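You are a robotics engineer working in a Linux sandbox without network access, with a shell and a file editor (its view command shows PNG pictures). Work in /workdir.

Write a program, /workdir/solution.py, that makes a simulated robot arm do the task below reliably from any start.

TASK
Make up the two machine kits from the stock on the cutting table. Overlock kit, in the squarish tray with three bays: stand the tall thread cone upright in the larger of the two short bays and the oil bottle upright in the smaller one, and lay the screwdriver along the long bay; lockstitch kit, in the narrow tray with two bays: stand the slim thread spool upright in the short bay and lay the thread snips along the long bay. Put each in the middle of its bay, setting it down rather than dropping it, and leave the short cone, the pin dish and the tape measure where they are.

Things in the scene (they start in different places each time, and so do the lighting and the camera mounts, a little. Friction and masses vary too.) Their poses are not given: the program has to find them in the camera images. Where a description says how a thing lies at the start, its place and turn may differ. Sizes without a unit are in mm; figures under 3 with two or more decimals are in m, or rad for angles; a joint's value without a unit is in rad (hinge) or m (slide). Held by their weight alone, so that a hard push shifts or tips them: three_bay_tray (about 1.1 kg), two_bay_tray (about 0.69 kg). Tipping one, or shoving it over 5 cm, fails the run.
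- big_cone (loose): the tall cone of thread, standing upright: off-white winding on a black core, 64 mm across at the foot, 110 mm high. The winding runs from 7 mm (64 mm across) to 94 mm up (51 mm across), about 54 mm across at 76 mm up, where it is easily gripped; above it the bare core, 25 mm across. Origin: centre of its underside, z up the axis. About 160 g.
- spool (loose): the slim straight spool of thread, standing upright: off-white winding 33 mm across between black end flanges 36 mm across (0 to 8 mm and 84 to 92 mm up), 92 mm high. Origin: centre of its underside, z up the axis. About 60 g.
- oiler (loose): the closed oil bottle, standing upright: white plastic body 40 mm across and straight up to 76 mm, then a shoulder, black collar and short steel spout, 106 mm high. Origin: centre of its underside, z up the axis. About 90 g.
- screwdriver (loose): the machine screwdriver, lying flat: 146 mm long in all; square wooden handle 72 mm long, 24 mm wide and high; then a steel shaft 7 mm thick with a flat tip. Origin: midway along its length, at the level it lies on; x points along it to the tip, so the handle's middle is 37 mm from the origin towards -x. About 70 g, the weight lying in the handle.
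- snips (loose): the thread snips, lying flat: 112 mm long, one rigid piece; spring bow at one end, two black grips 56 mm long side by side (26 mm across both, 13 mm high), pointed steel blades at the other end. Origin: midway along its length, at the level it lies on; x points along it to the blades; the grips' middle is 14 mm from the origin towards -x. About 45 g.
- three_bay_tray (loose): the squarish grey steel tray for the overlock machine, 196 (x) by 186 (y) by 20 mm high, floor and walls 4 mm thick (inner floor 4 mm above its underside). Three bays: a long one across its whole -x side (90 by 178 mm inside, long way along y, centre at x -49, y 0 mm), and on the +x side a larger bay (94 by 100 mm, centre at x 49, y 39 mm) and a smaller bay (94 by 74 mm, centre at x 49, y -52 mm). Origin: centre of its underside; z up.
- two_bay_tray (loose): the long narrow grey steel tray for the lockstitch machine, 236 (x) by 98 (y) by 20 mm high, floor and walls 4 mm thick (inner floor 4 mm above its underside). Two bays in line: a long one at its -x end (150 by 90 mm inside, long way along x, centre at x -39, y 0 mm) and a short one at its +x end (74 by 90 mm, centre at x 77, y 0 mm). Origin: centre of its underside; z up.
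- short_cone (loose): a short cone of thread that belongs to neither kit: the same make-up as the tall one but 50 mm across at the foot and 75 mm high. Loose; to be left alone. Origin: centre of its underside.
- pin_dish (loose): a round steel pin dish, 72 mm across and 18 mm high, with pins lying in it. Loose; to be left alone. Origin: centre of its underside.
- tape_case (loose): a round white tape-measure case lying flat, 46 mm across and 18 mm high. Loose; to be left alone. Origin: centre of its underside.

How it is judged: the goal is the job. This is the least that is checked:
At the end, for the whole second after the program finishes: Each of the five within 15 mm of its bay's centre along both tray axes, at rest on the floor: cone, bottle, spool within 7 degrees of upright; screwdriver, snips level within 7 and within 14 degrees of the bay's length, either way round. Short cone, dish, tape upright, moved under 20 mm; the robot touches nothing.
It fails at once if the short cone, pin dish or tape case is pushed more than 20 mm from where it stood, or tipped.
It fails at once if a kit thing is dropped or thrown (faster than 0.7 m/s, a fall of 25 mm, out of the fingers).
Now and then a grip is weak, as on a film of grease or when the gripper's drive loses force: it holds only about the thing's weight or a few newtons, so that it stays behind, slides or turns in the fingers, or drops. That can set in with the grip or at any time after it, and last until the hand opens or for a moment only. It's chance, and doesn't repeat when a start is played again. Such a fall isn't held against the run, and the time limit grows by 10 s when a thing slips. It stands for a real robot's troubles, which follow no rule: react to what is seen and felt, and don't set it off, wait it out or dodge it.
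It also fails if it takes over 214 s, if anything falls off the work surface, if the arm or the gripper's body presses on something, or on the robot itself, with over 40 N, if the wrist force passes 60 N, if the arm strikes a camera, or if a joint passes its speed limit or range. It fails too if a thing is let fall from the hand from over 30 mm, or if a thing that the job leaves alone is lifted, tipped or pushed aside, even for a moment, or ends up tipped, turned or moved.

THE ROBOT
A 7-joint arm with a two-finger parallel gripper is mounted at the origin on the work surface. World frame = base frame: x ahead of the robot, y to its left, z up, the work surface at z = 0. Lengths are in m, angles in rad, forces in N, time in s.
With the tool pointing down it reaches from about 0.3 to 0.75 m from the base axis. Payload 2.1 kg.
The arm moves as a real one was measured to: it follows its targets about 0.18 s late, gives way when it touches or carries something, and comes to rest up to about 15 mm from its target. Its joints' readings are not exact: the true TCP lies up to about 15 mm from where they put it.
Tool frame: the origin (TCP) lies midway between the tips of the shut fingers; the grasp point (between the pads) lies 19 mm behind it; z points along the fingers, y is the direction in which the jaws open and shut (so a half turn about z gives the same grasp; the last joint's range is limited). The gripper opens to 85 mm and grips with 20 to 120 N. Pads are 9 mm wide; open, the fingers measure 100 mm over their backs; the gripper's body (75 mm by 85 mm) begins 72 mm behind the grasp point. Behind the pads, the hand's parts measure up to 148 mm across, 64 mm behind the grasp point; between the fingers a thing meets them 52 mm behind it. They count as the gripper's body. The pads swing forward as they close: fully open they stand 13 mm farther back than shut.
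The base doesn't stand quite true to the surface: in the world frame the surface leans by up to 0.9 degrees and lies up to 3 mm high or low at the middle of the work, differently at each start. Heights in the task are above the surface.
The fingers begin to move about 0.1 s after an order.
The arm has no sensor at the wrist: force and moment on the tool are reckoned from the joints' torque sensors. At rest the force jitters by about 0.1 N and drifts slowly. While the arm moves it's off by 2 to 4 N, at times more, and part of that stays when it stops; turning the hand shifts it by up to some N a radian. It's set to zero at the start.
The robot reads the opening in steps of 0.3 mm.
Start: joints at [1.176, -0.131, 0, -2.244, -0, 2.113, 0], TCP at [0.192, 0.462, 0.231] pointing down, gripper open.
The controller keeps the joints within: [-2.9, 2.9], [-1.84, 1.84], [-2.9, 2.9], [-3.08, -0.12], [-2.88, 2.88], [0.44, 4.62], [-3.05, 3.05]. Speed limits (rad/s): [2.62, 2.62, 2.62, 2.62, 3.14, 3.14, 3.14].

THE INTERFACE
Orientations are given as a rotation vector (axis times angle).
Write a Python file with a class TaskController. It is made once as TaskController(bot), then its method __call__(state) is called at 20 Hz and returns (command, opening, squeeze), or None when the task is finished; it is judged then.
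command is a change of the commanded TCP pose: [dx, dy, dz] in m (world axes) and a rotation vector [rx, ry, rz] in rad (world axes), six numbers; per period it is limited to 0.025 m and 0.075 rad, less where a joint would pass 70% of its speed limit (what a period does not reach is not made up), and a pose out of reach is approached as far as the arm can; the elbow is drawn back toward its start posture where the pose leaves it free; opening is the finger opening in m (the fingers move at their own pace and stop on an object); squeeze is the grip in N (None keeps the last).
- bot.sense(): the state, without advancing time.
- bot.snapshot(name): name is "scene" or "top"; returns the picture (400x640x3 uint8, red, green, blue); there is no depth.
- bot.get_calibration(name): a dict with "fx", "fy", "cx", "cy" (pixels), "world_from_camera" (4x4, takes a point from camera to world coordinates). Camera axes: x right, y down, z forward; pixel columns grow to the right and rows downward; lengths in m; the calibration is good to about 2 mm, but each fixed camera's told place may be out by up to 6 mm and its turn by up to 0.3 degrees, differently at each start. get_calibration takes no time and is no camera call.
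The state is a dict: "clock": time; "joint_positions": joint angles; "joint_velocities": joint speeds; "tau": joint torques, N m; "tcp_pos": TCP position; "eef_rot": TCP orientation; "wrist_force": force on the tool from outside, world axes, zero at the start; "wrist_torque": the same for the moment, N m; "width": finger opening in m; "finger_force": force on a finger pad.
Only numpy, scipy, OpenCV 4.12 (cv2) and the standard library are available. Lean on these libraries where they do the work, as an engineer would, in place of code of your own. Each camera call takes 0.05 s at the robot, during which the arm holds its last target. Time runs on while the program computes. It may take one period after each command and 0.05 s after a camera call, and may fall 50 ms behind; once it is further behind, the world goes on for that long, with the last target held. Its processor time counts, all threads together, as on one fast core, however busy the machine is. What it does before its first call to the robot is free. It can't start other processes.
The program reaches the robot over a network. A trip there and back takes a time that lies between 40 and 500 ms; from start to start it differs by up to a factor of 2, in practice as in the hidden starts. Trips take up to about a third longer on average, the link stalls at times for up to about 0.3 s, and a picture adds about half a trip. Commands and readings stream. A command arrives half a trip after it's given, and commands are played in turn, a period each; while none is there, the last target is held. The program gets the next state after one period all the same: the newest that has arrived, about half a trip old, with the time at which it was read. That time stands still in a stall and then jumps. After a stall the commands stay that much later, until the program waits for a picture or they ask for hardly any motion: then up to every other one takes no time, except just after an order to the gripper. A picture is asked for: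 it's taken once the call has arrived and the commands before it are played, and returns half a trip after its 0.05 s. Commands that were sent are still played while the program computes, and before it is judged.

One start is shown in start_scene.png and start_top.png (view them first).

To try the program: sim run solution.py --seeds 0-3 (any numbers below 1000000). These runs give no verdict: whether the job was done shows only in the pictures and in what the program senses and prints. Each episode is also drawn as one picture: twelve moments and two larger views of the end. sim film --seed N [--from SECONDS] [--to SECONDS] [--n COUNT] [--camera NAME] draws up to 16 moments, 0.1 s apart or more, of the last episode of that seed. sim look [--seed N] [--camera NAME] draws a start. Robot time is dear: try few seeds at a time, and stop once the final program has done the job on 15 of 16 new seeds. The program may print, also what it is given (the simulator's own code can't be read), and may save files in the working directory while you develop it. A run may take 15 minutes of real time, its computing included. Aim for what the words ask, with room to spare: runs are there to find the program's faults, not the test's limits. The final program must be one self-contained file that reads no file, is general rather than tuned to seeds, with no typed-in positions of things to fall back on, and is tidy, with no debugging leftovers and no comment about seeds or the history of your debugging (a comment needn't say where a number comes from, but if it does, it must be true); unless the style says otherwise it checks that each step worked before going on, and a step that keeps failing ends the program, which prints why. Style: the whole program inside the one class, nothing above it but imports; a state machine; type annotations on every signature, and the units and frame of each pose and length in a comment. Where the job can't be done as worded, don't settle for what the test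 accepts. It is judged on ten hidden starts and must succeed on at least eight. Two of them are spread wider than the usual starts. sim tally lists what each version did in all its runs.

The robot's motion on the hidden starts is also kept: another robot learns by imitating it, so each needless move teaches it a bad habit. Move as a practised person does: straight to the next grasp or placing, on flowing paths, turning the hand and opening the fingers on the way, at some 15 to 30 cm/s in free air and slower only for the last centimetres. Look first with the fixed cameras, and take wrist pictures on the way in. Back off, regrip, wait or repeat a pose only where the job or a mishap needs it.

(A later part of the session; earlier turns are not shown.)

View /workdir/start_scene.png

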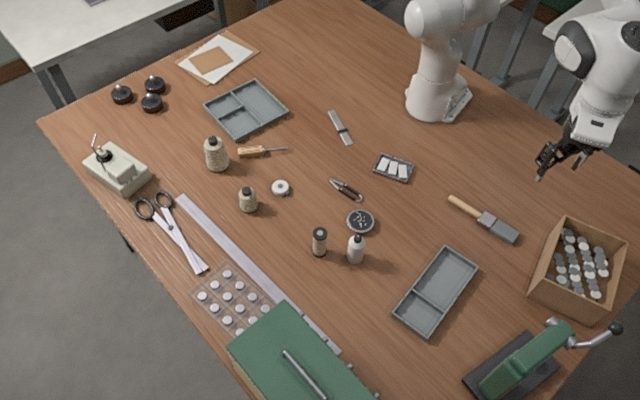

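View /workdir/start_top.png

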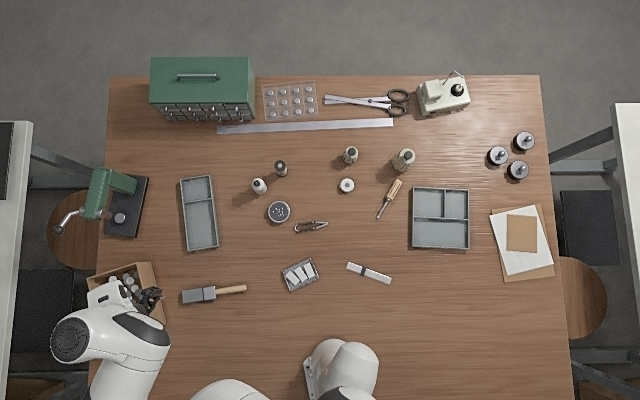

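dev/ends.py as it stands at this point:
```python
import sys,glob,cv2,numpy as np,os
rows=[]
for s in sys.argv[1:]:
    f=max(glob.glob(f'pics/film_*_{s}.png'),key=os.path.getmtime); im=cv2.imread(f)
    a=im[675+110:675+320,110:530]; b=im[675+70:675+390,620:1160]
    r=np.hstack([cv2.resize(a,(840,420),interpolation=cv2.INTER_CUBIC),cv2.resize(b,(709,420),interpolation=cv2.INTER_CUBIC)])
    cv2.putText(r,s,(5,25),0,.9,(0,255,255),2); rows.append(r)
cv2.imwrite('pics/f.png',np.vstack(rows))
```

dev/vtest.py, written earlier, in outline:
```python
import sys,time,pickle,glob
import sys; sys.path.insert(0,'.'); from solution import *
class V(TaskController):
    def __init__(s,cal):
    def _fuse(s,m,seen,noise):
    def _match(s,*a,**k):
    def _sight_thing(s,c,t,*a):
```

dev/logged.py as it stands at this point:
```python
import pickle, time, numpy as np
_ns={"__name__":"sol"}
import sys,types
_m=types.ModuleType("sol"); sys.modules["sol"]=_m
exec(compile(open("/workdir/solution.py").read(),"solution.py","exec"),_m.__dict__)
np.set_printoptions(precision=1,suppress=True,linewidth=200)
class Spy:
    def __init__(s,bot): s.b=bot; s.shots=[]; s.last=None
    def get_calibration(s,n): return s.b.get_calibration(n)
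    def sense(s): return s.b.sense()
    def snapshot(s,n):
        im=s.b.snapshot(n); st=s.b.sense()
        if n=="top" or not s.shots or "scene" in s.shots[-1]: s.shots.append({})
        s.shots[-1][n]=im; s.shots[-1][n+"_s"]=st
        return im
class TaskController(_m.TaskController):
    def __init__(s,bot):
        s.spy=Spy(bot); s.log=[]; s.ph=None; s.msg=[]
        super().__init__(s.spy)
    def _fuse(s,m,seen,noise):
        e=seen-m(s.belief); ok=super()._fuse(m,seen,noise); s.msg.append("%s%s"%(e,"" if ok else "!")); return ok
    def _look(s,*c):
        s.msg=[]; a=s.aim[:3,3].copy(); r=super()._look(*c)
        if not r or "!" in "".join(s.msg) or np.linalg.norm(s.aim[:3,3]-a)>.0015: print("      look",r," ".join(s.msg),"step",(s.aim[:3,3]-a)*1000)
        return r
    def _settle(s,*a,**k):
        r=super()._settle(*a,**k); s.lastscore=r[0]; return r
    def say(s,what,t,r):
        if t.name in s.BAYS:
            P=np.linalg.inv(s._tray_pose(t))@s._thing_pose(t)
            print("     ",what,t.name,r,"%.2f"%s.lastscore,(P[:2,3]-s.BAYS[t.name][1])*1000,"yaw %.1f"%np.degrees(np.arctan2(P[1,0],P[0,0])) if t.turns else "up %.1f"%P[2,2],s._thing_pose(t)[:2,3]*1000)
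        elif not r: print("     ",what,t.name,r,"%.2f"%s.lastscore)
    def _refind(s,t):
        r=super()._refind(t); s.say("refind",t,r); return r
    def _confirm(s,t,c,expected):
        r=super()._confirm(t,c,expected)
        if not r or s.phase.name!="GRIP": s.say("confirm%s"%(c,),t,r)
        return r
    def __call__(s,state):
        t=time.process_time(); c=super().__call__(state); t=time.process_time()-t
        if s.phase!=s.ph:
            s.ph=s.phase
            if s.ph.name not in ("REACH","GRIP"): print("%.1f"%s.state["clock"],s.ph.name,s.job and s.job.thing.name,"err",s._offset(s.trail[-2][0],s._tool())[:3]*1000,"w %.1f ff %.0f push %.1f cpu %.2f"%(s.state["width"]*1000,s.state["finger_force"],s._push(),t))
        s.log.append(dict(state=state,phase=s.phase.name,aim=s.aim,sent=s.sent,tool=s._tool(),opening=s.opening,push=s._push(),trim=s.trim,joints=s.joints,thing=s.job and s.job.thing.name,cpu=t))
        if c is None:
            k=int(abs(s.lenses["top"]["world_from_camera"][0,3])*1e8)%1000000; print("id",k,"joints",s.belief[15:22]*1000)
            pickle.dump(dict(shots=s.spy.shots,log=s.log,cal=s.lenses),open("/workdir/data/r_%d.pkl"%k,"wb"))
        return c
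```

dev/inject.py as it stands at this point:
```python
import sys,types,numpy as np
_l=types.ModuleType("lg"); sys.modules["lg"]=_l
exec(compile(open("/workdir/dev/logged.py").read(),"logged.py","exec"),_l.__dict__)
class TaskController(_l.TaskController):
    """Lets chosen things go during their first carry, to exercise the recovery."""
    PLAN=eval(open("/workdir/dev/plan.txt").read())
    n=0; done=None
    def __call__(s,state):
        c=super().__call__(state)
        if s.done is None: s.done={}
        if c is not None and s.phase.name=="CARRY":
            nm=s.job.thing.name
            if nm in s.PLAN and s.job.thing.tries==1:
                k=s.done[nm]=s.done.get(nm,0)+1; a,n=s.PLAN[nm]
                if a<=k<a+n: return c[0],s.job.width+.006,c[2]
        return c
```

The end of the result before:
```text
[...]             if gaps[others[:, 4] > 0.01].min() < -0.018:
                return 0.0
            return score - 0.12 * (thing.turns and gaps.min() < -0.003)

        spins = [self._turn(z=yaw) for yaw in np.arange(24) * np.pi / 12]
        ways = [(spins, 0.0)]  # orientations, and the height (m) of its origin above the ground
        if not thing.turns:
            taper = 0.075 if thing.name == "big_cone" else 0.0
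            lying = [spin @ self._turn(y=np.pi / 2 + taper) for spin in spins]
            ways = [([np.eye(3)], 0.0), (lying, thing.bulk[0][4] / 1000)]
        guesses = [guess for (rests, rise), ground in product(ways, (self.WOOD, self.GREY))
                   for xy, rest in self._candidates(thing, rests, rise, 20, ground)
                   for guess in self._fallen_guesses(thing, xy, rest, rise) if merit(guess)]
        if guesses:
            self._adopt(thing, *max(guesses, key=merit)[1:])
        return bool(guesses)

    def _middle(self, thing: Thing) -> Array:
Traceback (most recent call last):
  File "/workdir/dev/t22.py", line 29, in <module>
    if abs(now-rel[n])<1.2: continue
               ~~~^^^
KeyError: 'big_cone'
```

```bash
cd /workdir && md5sum solution.py && sim run solution.py --seeds 300-303 | grep -v drawn && python3 dev/ends.py 300 301 302 303
```

View /workdir/pics/f.png

```text
e9825e54e13246df2ebb9777ebbc855b  solution.py
seed 300: ran (50.0 s, 1.28 s of it while the program computed)
  peaks (forces smoothed over 0.04 s; joint_speed as a share of its limit): {'wrist_N': 8.67, 'joint_speed': 0.43}
  printed:
    Both kits are made up. Off centre: big_cone 3 mm, oiler 2 mm, screwdriver 5 mm, spool 5 mm, snips 2 mm
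seed 301: ran (49.83 s, 1.64 s of it while the program computed)
  peaks (forces smoothed over 0.04 s; joint_speed as a share of its limit): {'wrist_N': 7.97, 'joint_speed': 0.46}
  printed:
    Bad grip on the oiler: 39 mm, 12 N.
    Both kits are made up. Off centre: big_cone 5 mm, oiler 0 mm, screwdriver 6 mm, spool 2 mm, snips 4 mm
seed 302: ran (44.33 s, 1.4 s of it while the program computed)
  peaks (forces smoothed over 0.04 s; joint_speed as a share of its limit): {'wrist_N': 7.46, 'joint_speed': 0.45}
  printed:
    Both kits are made up. Off centre: big_cone 5 mm, oiler 2 mm, screwdriver 4 mm, spool 1 mm, snips 4 mm
seed 303: ran (46.65 s, 1.33 s of it while the program computed)
  peaks (forces smoothed over 0.04 s; joint_speed as a share of its limit): {'wrist_N': 9.15, 'joint_speed': 0.46}
  printed:
    Bad grip on the snips: 25 mm, 20 N.
    Both kits are made up. Off centre: big_cone 1 mm, oiler 5 mm, screwdriver 8 mm, spool 4 mm, snips 3 mm
4 run
```

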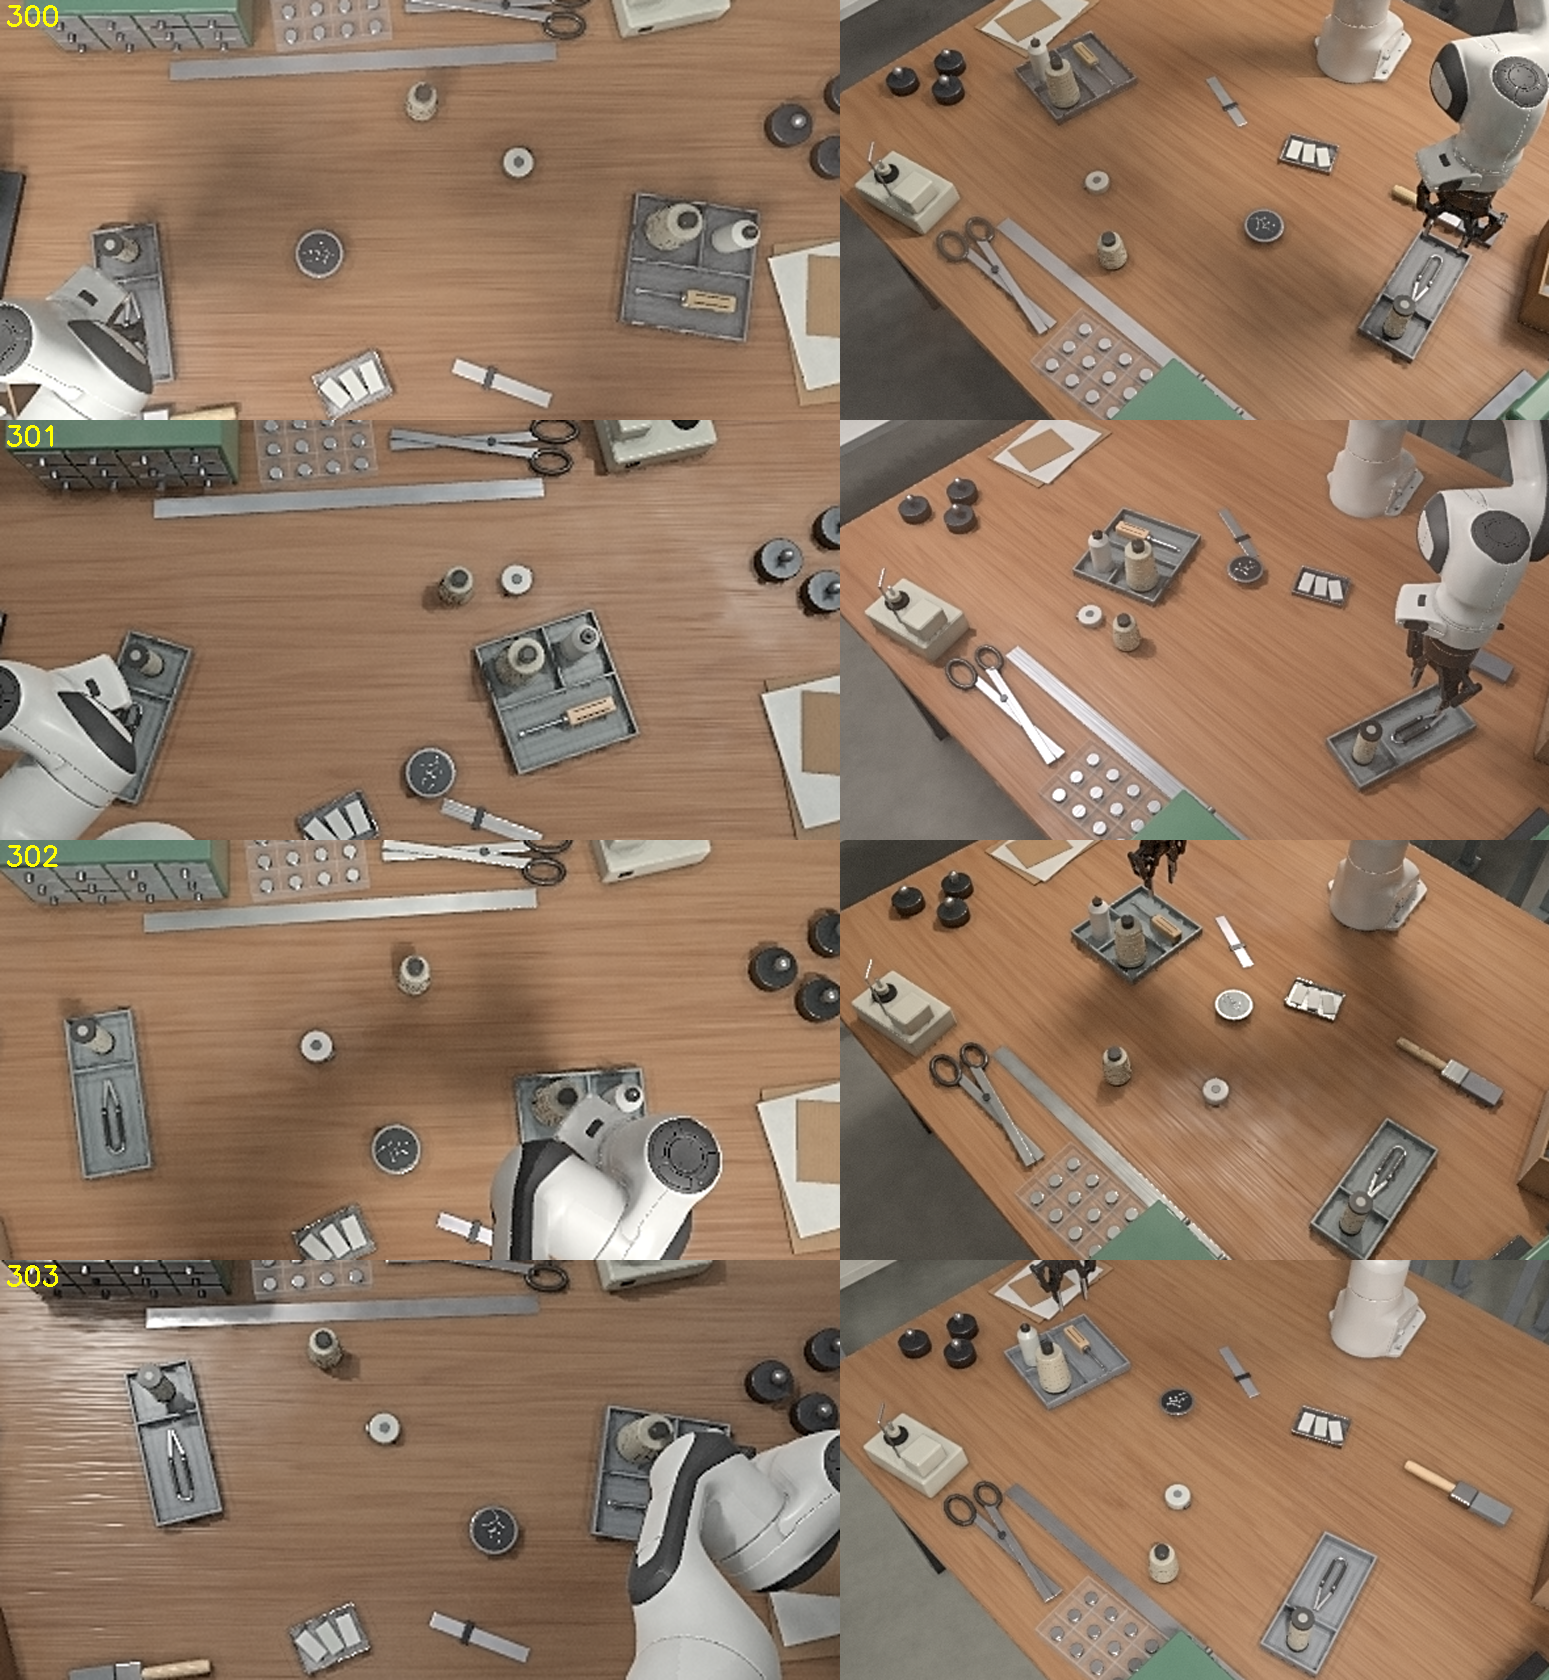

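```bash
cd /workdir && sim run solution.py --seeds 304-307 | grep -v drawn && python3 dev/ends.py 304 305 306 307
```

View /workdir/pics/f.png

```text
seed 304: ran (45.17 s, 1.52 s of it while the program computed)
  peaks (forces smoothed over 0.04 s; joint_speed as a share of its limit): {'wrist_N': 8.69, 'joint_speed': 0.46}
  printed:
    Both kits are made up. Off centre: big_cone 2 mm, oiler 2 mm, screwdriver 1 mm, spool 6 mm, snips 5 mm
seed 305: ran (80.08 s, 3.98 s of it while the program computed)
  peaks (forces smoothed over 0.04 s; joint_speed as a share of its limit): {'wrist_N': 9.33, 'joint_speed': 0.43}
  printed:
    Bad grip on the oiler: 0 mm, 0 N.
    Bad grip on the oiler: 0 mm, 0 N.
    Bad grip on the oiler: 0 mm, 0 N.
    Giving up: 4 tries did not get the oiler into its bay.
seed 306: ran (50.29 s, 1.68 s of it while the program computed)
  peaks (forces smoothed over 0.04 s; joint_speed as a share of its limit): {'wrist_N': 9.24, 'joint_speed': 0.49}
  printed:
    The oiler slipped.
    Both kits are made up. Off centre: big_cone 6 mm, oiler 2 mm, screwdriver 5 mm, spool 3 mm, snips 2 mm
seed 307: ran (47.69 s, 1.48 s of it while the program computed)
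  peaks (forces smoothed over 0.04 s; joint_speed as a share of its limit): {'wrist_N': 6.5, 'joint_speed': 0.45}
  printed:
    Both kits are made up. Off centre: big_cone 5 mm, oiler 5 mm, screwdriver 7 mm, spool 5 mm, snips 4 mm
4 run
```

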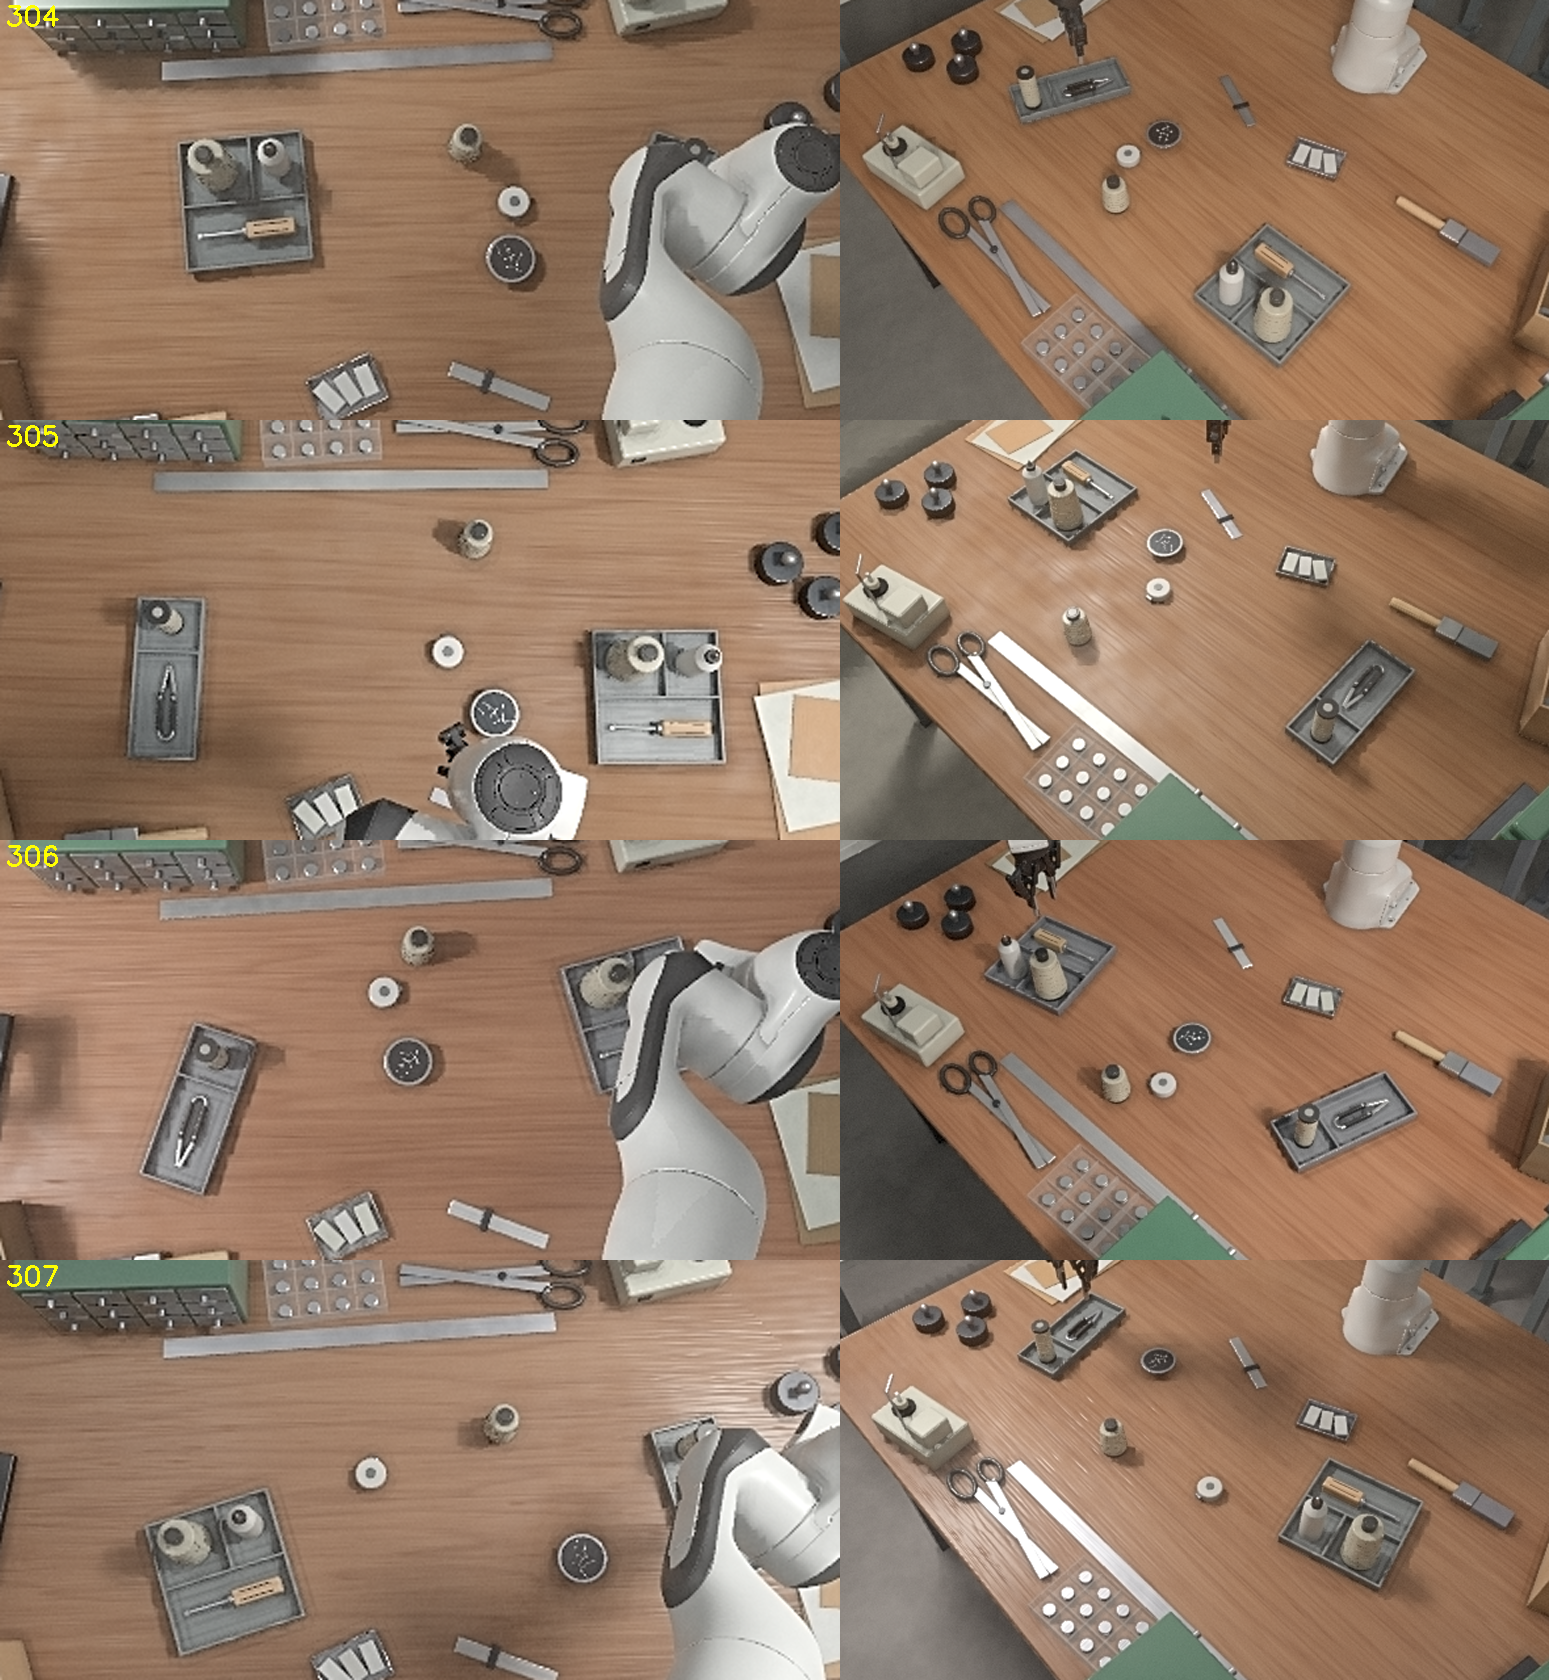

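```bash
cd /workdir && sed -i 's/^class TaskController(_m.TaskController):/class TaskController(_m.TaskController):\n    MOST_TRIES=int(open("\/workdir\/dev\/tries.txt").read())/' dev/logged.py && echo 1 > dev/tries.txt && sim run dev/logged.py --seeds 305 | grep -v "look"; echo 4 > dev/tries.txt
```

```text
seed 305: ran (20.97 s, 1.37 s of it while the program computed)
  peaks (forces smoothed over 0.04 s; joint_speed as a share of its limit): {'wrist_N': 8.62, 'joint_speed': 0.42}
  printed:
    8.3 CARRY spool err [-0.8  0.   1. ] w 34.3 ff 45 push 0.5 cpu 0.04
    11.9 RELEASE spool err [-1.8 -0.7 -5.1] w 34.3 ff 45 push 1.9 cpu 0.00
    15.6 CARRY snips err [-1.1 -0.1  1.6] w 23.2 ff 46 push 0.1 cpu 0.05
    The snips slipped.
    17.0 RELEASE snips err [-0.2 -0.5 -3.1] w 22.5 ff 49 push 6.3 cpu 0.00
    17.5 INSPECT snips err [-0.8 -0.8 -3. ] w 39.4 ff 0 push 4.2 cpu 0.03
          confirm['top', 'scene'] big_cone True 0.82 [140.3 463.5] up 1.0 [621.8 133.6]
          confirm['top', 'scene'] oiler True 0.77 [154.2 387.9] up 1.0 [640.6 -32.5]
          confirm['top', 'scene'] screwdriver True 0.63 [ 93.3 383.6] yaw -149.6 [480.3  10.5]
          confirm['scene'] spool True 0.63 [4.9 0. ] up 1.0 [536.5 341.7]
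          confirm['scene'] snips True 0.75 [  35.  -153.7] yaw 83.7 [452.5 186.9]
    Giving up: 1 tries did not get the snips into its bay.
    19.4 FAILED snips err [ 1.2  0.7 -1.2] w 50.2 ff 0 push -2.4 cpu 0.16
    id 203444 joints [ 2.7  4.2  7.1 -0.7 25.6 -1.2  0. ]
seed 305 drawn, picture: /workdir/pics/film_63_305.png
1 run
```

```bash
cd /workdir && sed -i '/MOST_TRIES=int/d' dev/logged.py && cat > dev/stop.py <<'E'
import sys,types
_l=types.ModuleType("lg"); sys.modules["lg"]=_l
exec(compile(open("/workdir/dev/logged.py").read(),"logged.py","exec"),_l.__dict__)
class TaskController(_l.TaskController):
    def _search(s):
        yield from super()._search()
        return s.Phase.FAILED
E
sim run dev/stop.py --seeds 305 | grep -v "look"
```

```text
seed 305: ran (55.14 s, 3.49 s of it while the program computed)
  peaks (forces smoothed over 0.04 s; joint_speed as a share of its limit): {'wrist_N': 9.25, 'joint_speed': 0.43}
  printed:
    8.3 CARRY spool err [-0.8  0.   1. ] w 34.3 ff 45 push 0.5 cpu 0.05
    11.8 RELEASE spool err [-1.7 -0.6 -5.1] w 34.3 ff 45 push 1.8 cpu 0.00
    15.6 CARRY snips err [-1.  -0.1  1.6] w 23.2 ff 46 push 0.0 cpu 0.06
    18.3 RELEASE snips err [-0.7  2.1 -5.4] w 23.2 ff 46 push 1.9 cpu 0.00
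    22.4 CARRY big_cone err [-1.3  0.8  0.5] w 52.2 ff 50 push 2.5 cpu 0.09
    26.1 RELEASE big_cone err [-1.3 -1.6 -5.2] w 52.2 ff 50 push 3.0 cpu 0.00
    30.6 CARRY screwdriver err [-1.9  0.4  3. ] w 21.8 ff 47 push 0.3 cpu 0.06
    The screwdriver slipped.
    34.6 RELEASE screwdriver err [-2.9  0.8 -6.7] w 21.5 ff 50 push 3.6 cpu 0.00
    35.1 INSPECT screwdriver err [-2.8  1.5 -4.3] w 39.8 ff 0 push 1.9 cpu 0.02
          confirm['top', 'scene'] big_cone True 0.64 [3. 3.] up 1.0 [ 498.1 -333. ]
          confirm['top', 'scene'] oiler True 0.80 [154.1 388.1] up 1.0 [640.5 -34.5]
          confirm['scene'] screwdriver True 0.62 [ 1.2 -0.3] yaw 92.0 [ 399.6 -378.2]
          confirm['top', 'scene'] spool True 0.75 [5.3 0.7] up 1.0 [536.2 340.7]
          confirm['top', 'scene'] snips True 0.58 [ 3.4 -0.1] yaw -0.7 [418.2 338.5]
    42.0 CARRY oiler err [ 0.2 -0.6  0.9] w 38.1 ff 47 push -0.8 cpu 0.07
    45.9 RELEASE oiler err [ 0.2  1.5 -4.8] w 38.1 ff 47 push 5.9 cpu 0.00
    46.4 INSPECT oiler err [ 0.   1.  -2.5] w 56.7 ff 0 push 1.1 cpu 0.02
          confirm['top', 'scene'] big_cone True 0.61 [3.4 2.6] up 1.0 [ 498.7 -333.4]
          confirm['scene'] oiler False 0.24 [-0.  0.] up 1.0 [ 498. -427.]
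    48.6 SEARCH oiler err [ 2.1 -1.2 -1.4] w 69.9 ff 0 push -1.1 cpu 0.05
          confirm('top', 'scene') big_cone True 0.64 [3.3 2.5] up 1.0 [ 498.3 -333.2]
          confirm('top', 'scene') spool True 0.73 [4.3 0.6] up 1.0 [536.2 340.1]
          confirm('top', 'scene') oiler False 0.24 [-0.4 -0.2] up 1.0 [ 498. -427.]
          confirm('top', 'scene') screwdriver True 0.58 [ 1.6 -2.1] yaw 90.7 [ 400.2 -380.4]
          confirm('top', 'scene') snips True 0.57 [ 2.9 -0.3] yaw -0.8 [418.9 337.8]
          refind oiler True 0.21 [ 10.7 362.7] up 1.0 [496.2 -63.9]
    51.8 FAILED oiler err [1.1 2.8 2.7] w 69.9 ff 0 push 0.4 cpu 1.95
    id 203444 joints [ 4.   2.1  3.2 -3.8 26.2 -1.5 -0. ]
seed 305 drawn, picture: /workdir/pics/film_64_305.png
1 run
```

```bash
cd /workdir && export OPENBLAS_NUM_THREADS=1 && cat > dev/t34.py <<'E'
import sys; sys.path.insert(0,'dev')
from vtest import *
d=pickle.load(open(f'data/r_203444.pkl','rb')); v=V(d['cal']); s=d['shots'][0]
v.pictures={c:v._digest(s[c]) for c in v.CAMERAS}; v._survey_table(); v.backdrops={c:v._backdrop(c) for c in v.CAMERAS}
s=d['shots'][-1]; v.pictures={c:v._digest(s[c]) for c in v.CAMERAS}; t=v.things['oiler']
P=v._tray_pose(t)@v._seats(t)[0]; rows=[]
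for Q,g in((P,v.GREY),(v._on_table((.4962,-.0639),0,np.eye(3),v.belief),v.WOOD)):
  row=[]
  for c in v.CAMERAS:
    print(c,v._match(c,t.parts,Q,'all',4,g))
    u=v._project(c,v._apply(Q,[0,0,.05]),v.belief)
    row.append(v._crop(cv2.resize(s[c][...,::-1],None,fx=6,fy=6,interpolation=cv2.INTER_CUBIC),np.round(u*6-150),(300,300)))
    row.append(v._crop(cv2.resize(np.clip(128+127*(v.pictures[c]-v.backdrops[c]),0,255).astype('u1'),None,fx=6,fy=6),np.round(u*6-150),(300,300)))
    m,_,co=v._render(c,t.parts,Q,g); row.append(v._crop(cv2.resize(np.clip(128+127*m,0,255).astype('u1'),None,fx=6,fy=6),np.round((u-co)*6-150),(300,300)))
  rows.append(np.hstack(row))
cv2.imwrite('pics/f.png',np.vstack(rows))
E
python3 dev/t34.py
```

View /workdir/pics/f.png

```text
top (0.21038851141929626, array([0.4, 0.4]))
scene (0.23813454806804657, array([-0.79, -0.94]))
top (0.7334562540054321, array([-2.22, -0.3 ]))
scene (0.3399909734725952, array([-1.85,  0.28]))
```

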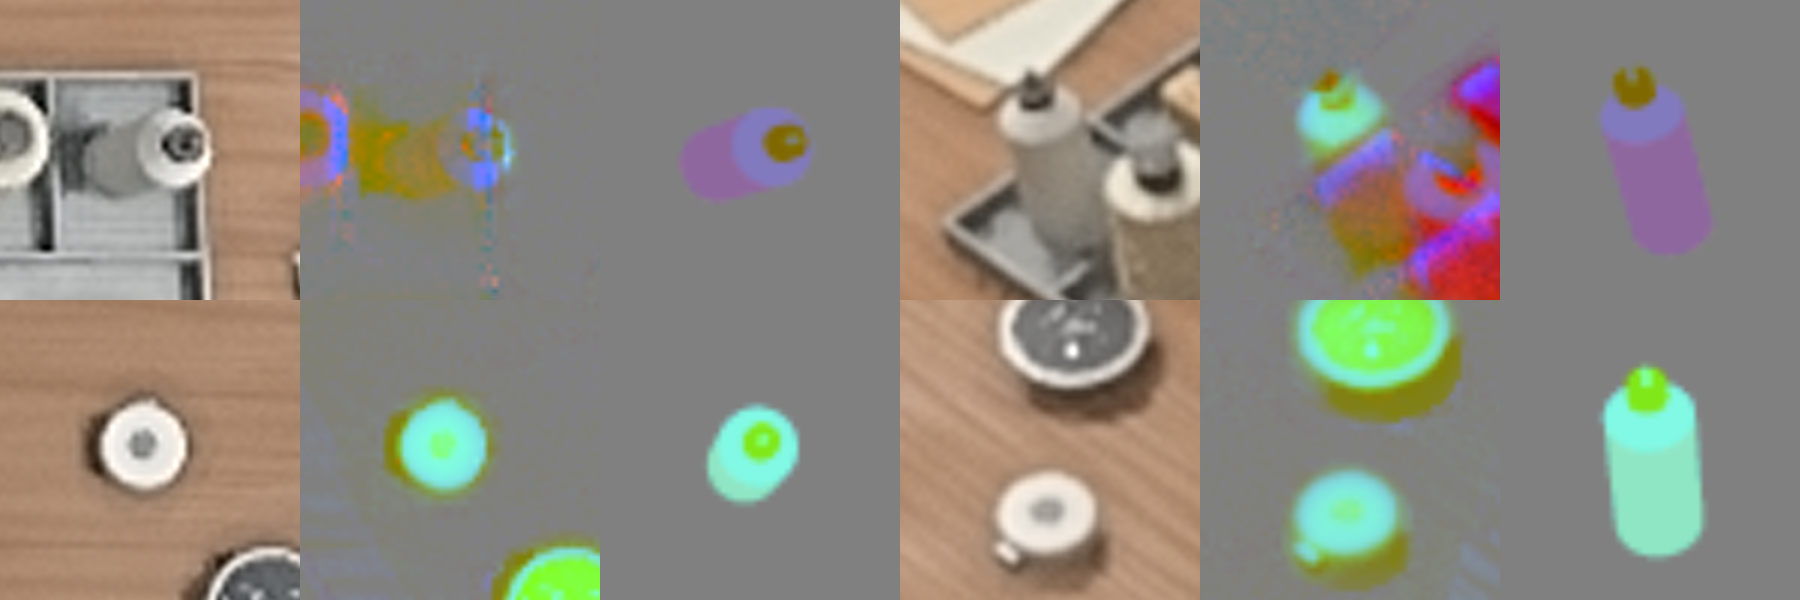

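```bash
cd /workdir && export OPENBLAS_NUM_THREADS=1 && cat > dev/t35.py <<'E'
import sys; sys.path.insert(0,'dev')
from vtest import *
from multiprocessing import Pool
class W(V):
    def cover(s,cam,parts,P):
        t,_,co=s._render(cam,[(a,(255,255,255)) for a,_ in parts],P,(0,0,0))
        px=s._project(cam,s._apply(P,np.vstack([p[0] for p in parts])),s.belief); h,w=t.shape[:2]; f=np.zeros((4*h,4*w),'u1')
        o=np.round(((px-co)*4+1.5)*16).astype('i4')
        for q in np.split(o,np.cumsum([len(p[0]) for p in parts]))[:-1]: cv2.fillConvexPoly(f,cv2.convexHull(q),255,8,4)
        return cv2.resize(f,(w,h),interpolation=cv2.INTER_AREA)[...,None]/np.float32(255)
    def sc(s,cam,parts,P,mode,reach=4):
        g=s.WOOD if mode[0]=='C' or mode[0]=='D' else s.GREY
        t,mask,co=s._render(cam,parts,P,g); size=np.array(mask.shape[::-1])
        win=s._crop(s.pictures[cam],co-reach,size+2*reach); bd=s._crop(s.backdrops[cam],co-reach,size+2*reach)
        if mode[0]=='A': win=win-bd
        if mode[0]=='B': win=win-s._tones(np.array([[s.GREY]]),s.WOOD)[0,0]
        if mode[0]=='C': win=win-bd; t=t-s.cover(cam,parts,P)*bd[reach:-reach,reach:-reach]
        if mode[0]=='D': b=cv2.GaussianBlur(bd,(0,0),3); win=win-b; t=t-s.cover(cam,parts,P)*b[reach:-reach,reach:-reach]
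        return s._likeness(s._features(win,'all'),s._features(t,'all'),mask).max()
SH={V.WHITE_SIDE:(150,146,138),V.THREAD_SIDE:(140,131,112)}
MODES=['A','B','C','D','As','Bs','Cs','Ds']
def one(f):
    R={}
    d=pickle.load(open(f,'rb')); v=W(d['cal']); s=d['shots'][0]
    v.pictures={n:v._digest(s[n]) for n in v.CAMERAS}; v._survey_table(); v.backdrops={c:v._backdrop(c) for c in v.CAMERAS}
    rel={}
    for l in d['log']:
        if l['phase']=='RELEASE': rel[l['thing']]=l['state']['clock'] if l['thing'] not in rel or l['state']['clock']-rel[l['thing']]>2 else rel[l['thing']]
    for s in d['shots'][1:]:
        for cam in v.CAMERAS:
            if cam not in s: continue
            v.state=s[cam+'_s']; v.pictures[cam]=v._digest(s[cam]); now=v.state['clock']
            for n in v.BAYS:
                t=v.things[n]; poses=[v._tray_pose(t)@S for S in v._seats(t)[:2 if t.turns else 1]]
                if not v._in_view(cam,v._apply(poses[0],v._mark(t))) or abs(now-rel[n])<1.2: continue
                def scs(poses): return [max(v.sc(cam,[(a,SH.get(b,b) if 's' in m else b) for a,b in t.parts],P,m) for P in poses) for m in MODES]
                R.setdefault((n,cam,now>rel[n]),[]).append(scs(poses))
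                if now>rel[n] and s is d['shots'][-1] and not t.turns:
                    for a in range(4): R.setdefault((n,cam,'off35'),[]).append(scs([poses[0]@v._pose(np.eye(3),v._turn(z=a*np.pi/2)@(.035,0,0))]))
    return R
fs=[f for f in sorted(glob.glob('data/r_*.pkl')) if f[7:-4] not in('122981','950039','962983','761176')]
R={}
for r in Pool(4).map(one,fs):
    for k,a in r.items(): R.setdefault(k,[]).extend(a)
print(MODES)
for k in sorted(R,key=str):
    a=np.array(R[k]); print('%-32s'%(k,),'%3d'%len(a),*(('min',a.min(0),'p10',np.percentile(a,10,axis=0)) if k[2] is True else ('max',a.max(0),'p90',np.percentile(a,90,axis=0))))
E
python3 dev/t35.py
```

```text
multiprocessing.pool.RemoteTraceback: 
"""
Traceback (most recent call last):
  File "/workdir/dev/t35.py", line 37, in one
    R.setdefault((n,cam,now>rel[n]),[]).append(scs(poses))
                                               ~~~^^^^^^^
  File "/workdir/dev/t35.py", line 36, in scs
    def scs(poses): return [max(v.sc(cam,[(a,SH.get(b,b) if 's' in m else b) for a,b in t.parts],P,m) for P in poses) for m in MODES]
                            ~~~^^^^^^^^^^^^^^^^^^^^^^^^^^^^^^^^^^^^^^^^^^^^^^^^^^^^^^^^^^^^^^^^^^^^^^^^^^^^^^^^^^^^^^
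  File "/workdir/dev/t35.py", line 36, in <genexpr>
    def scs(poses): return [max(v.sc(cam,[(a,SH.get(b,b) if 's' in m else b) for a,b in t.parts],P,m) for P in poses) for m in MODES]
                                ~~~~^^^^^^^^^^^^^^^^^^^^^^^^^^^^^^^^^^^^^^^^^^^^^^^^^^^^^^^^^^^^^^^^^
TypeError: 'list' object is not callable
"""

The above exception was the direct cause of the following exception:

Traceback (most recent call last):
  File "/workdir/dev/t35.py", line 43, in <module>
    for r in Pool(4).map(one,fs):
             ~~~~~~~~~~~^^^^^^^^
TypeError: 'list' object is not callable
```

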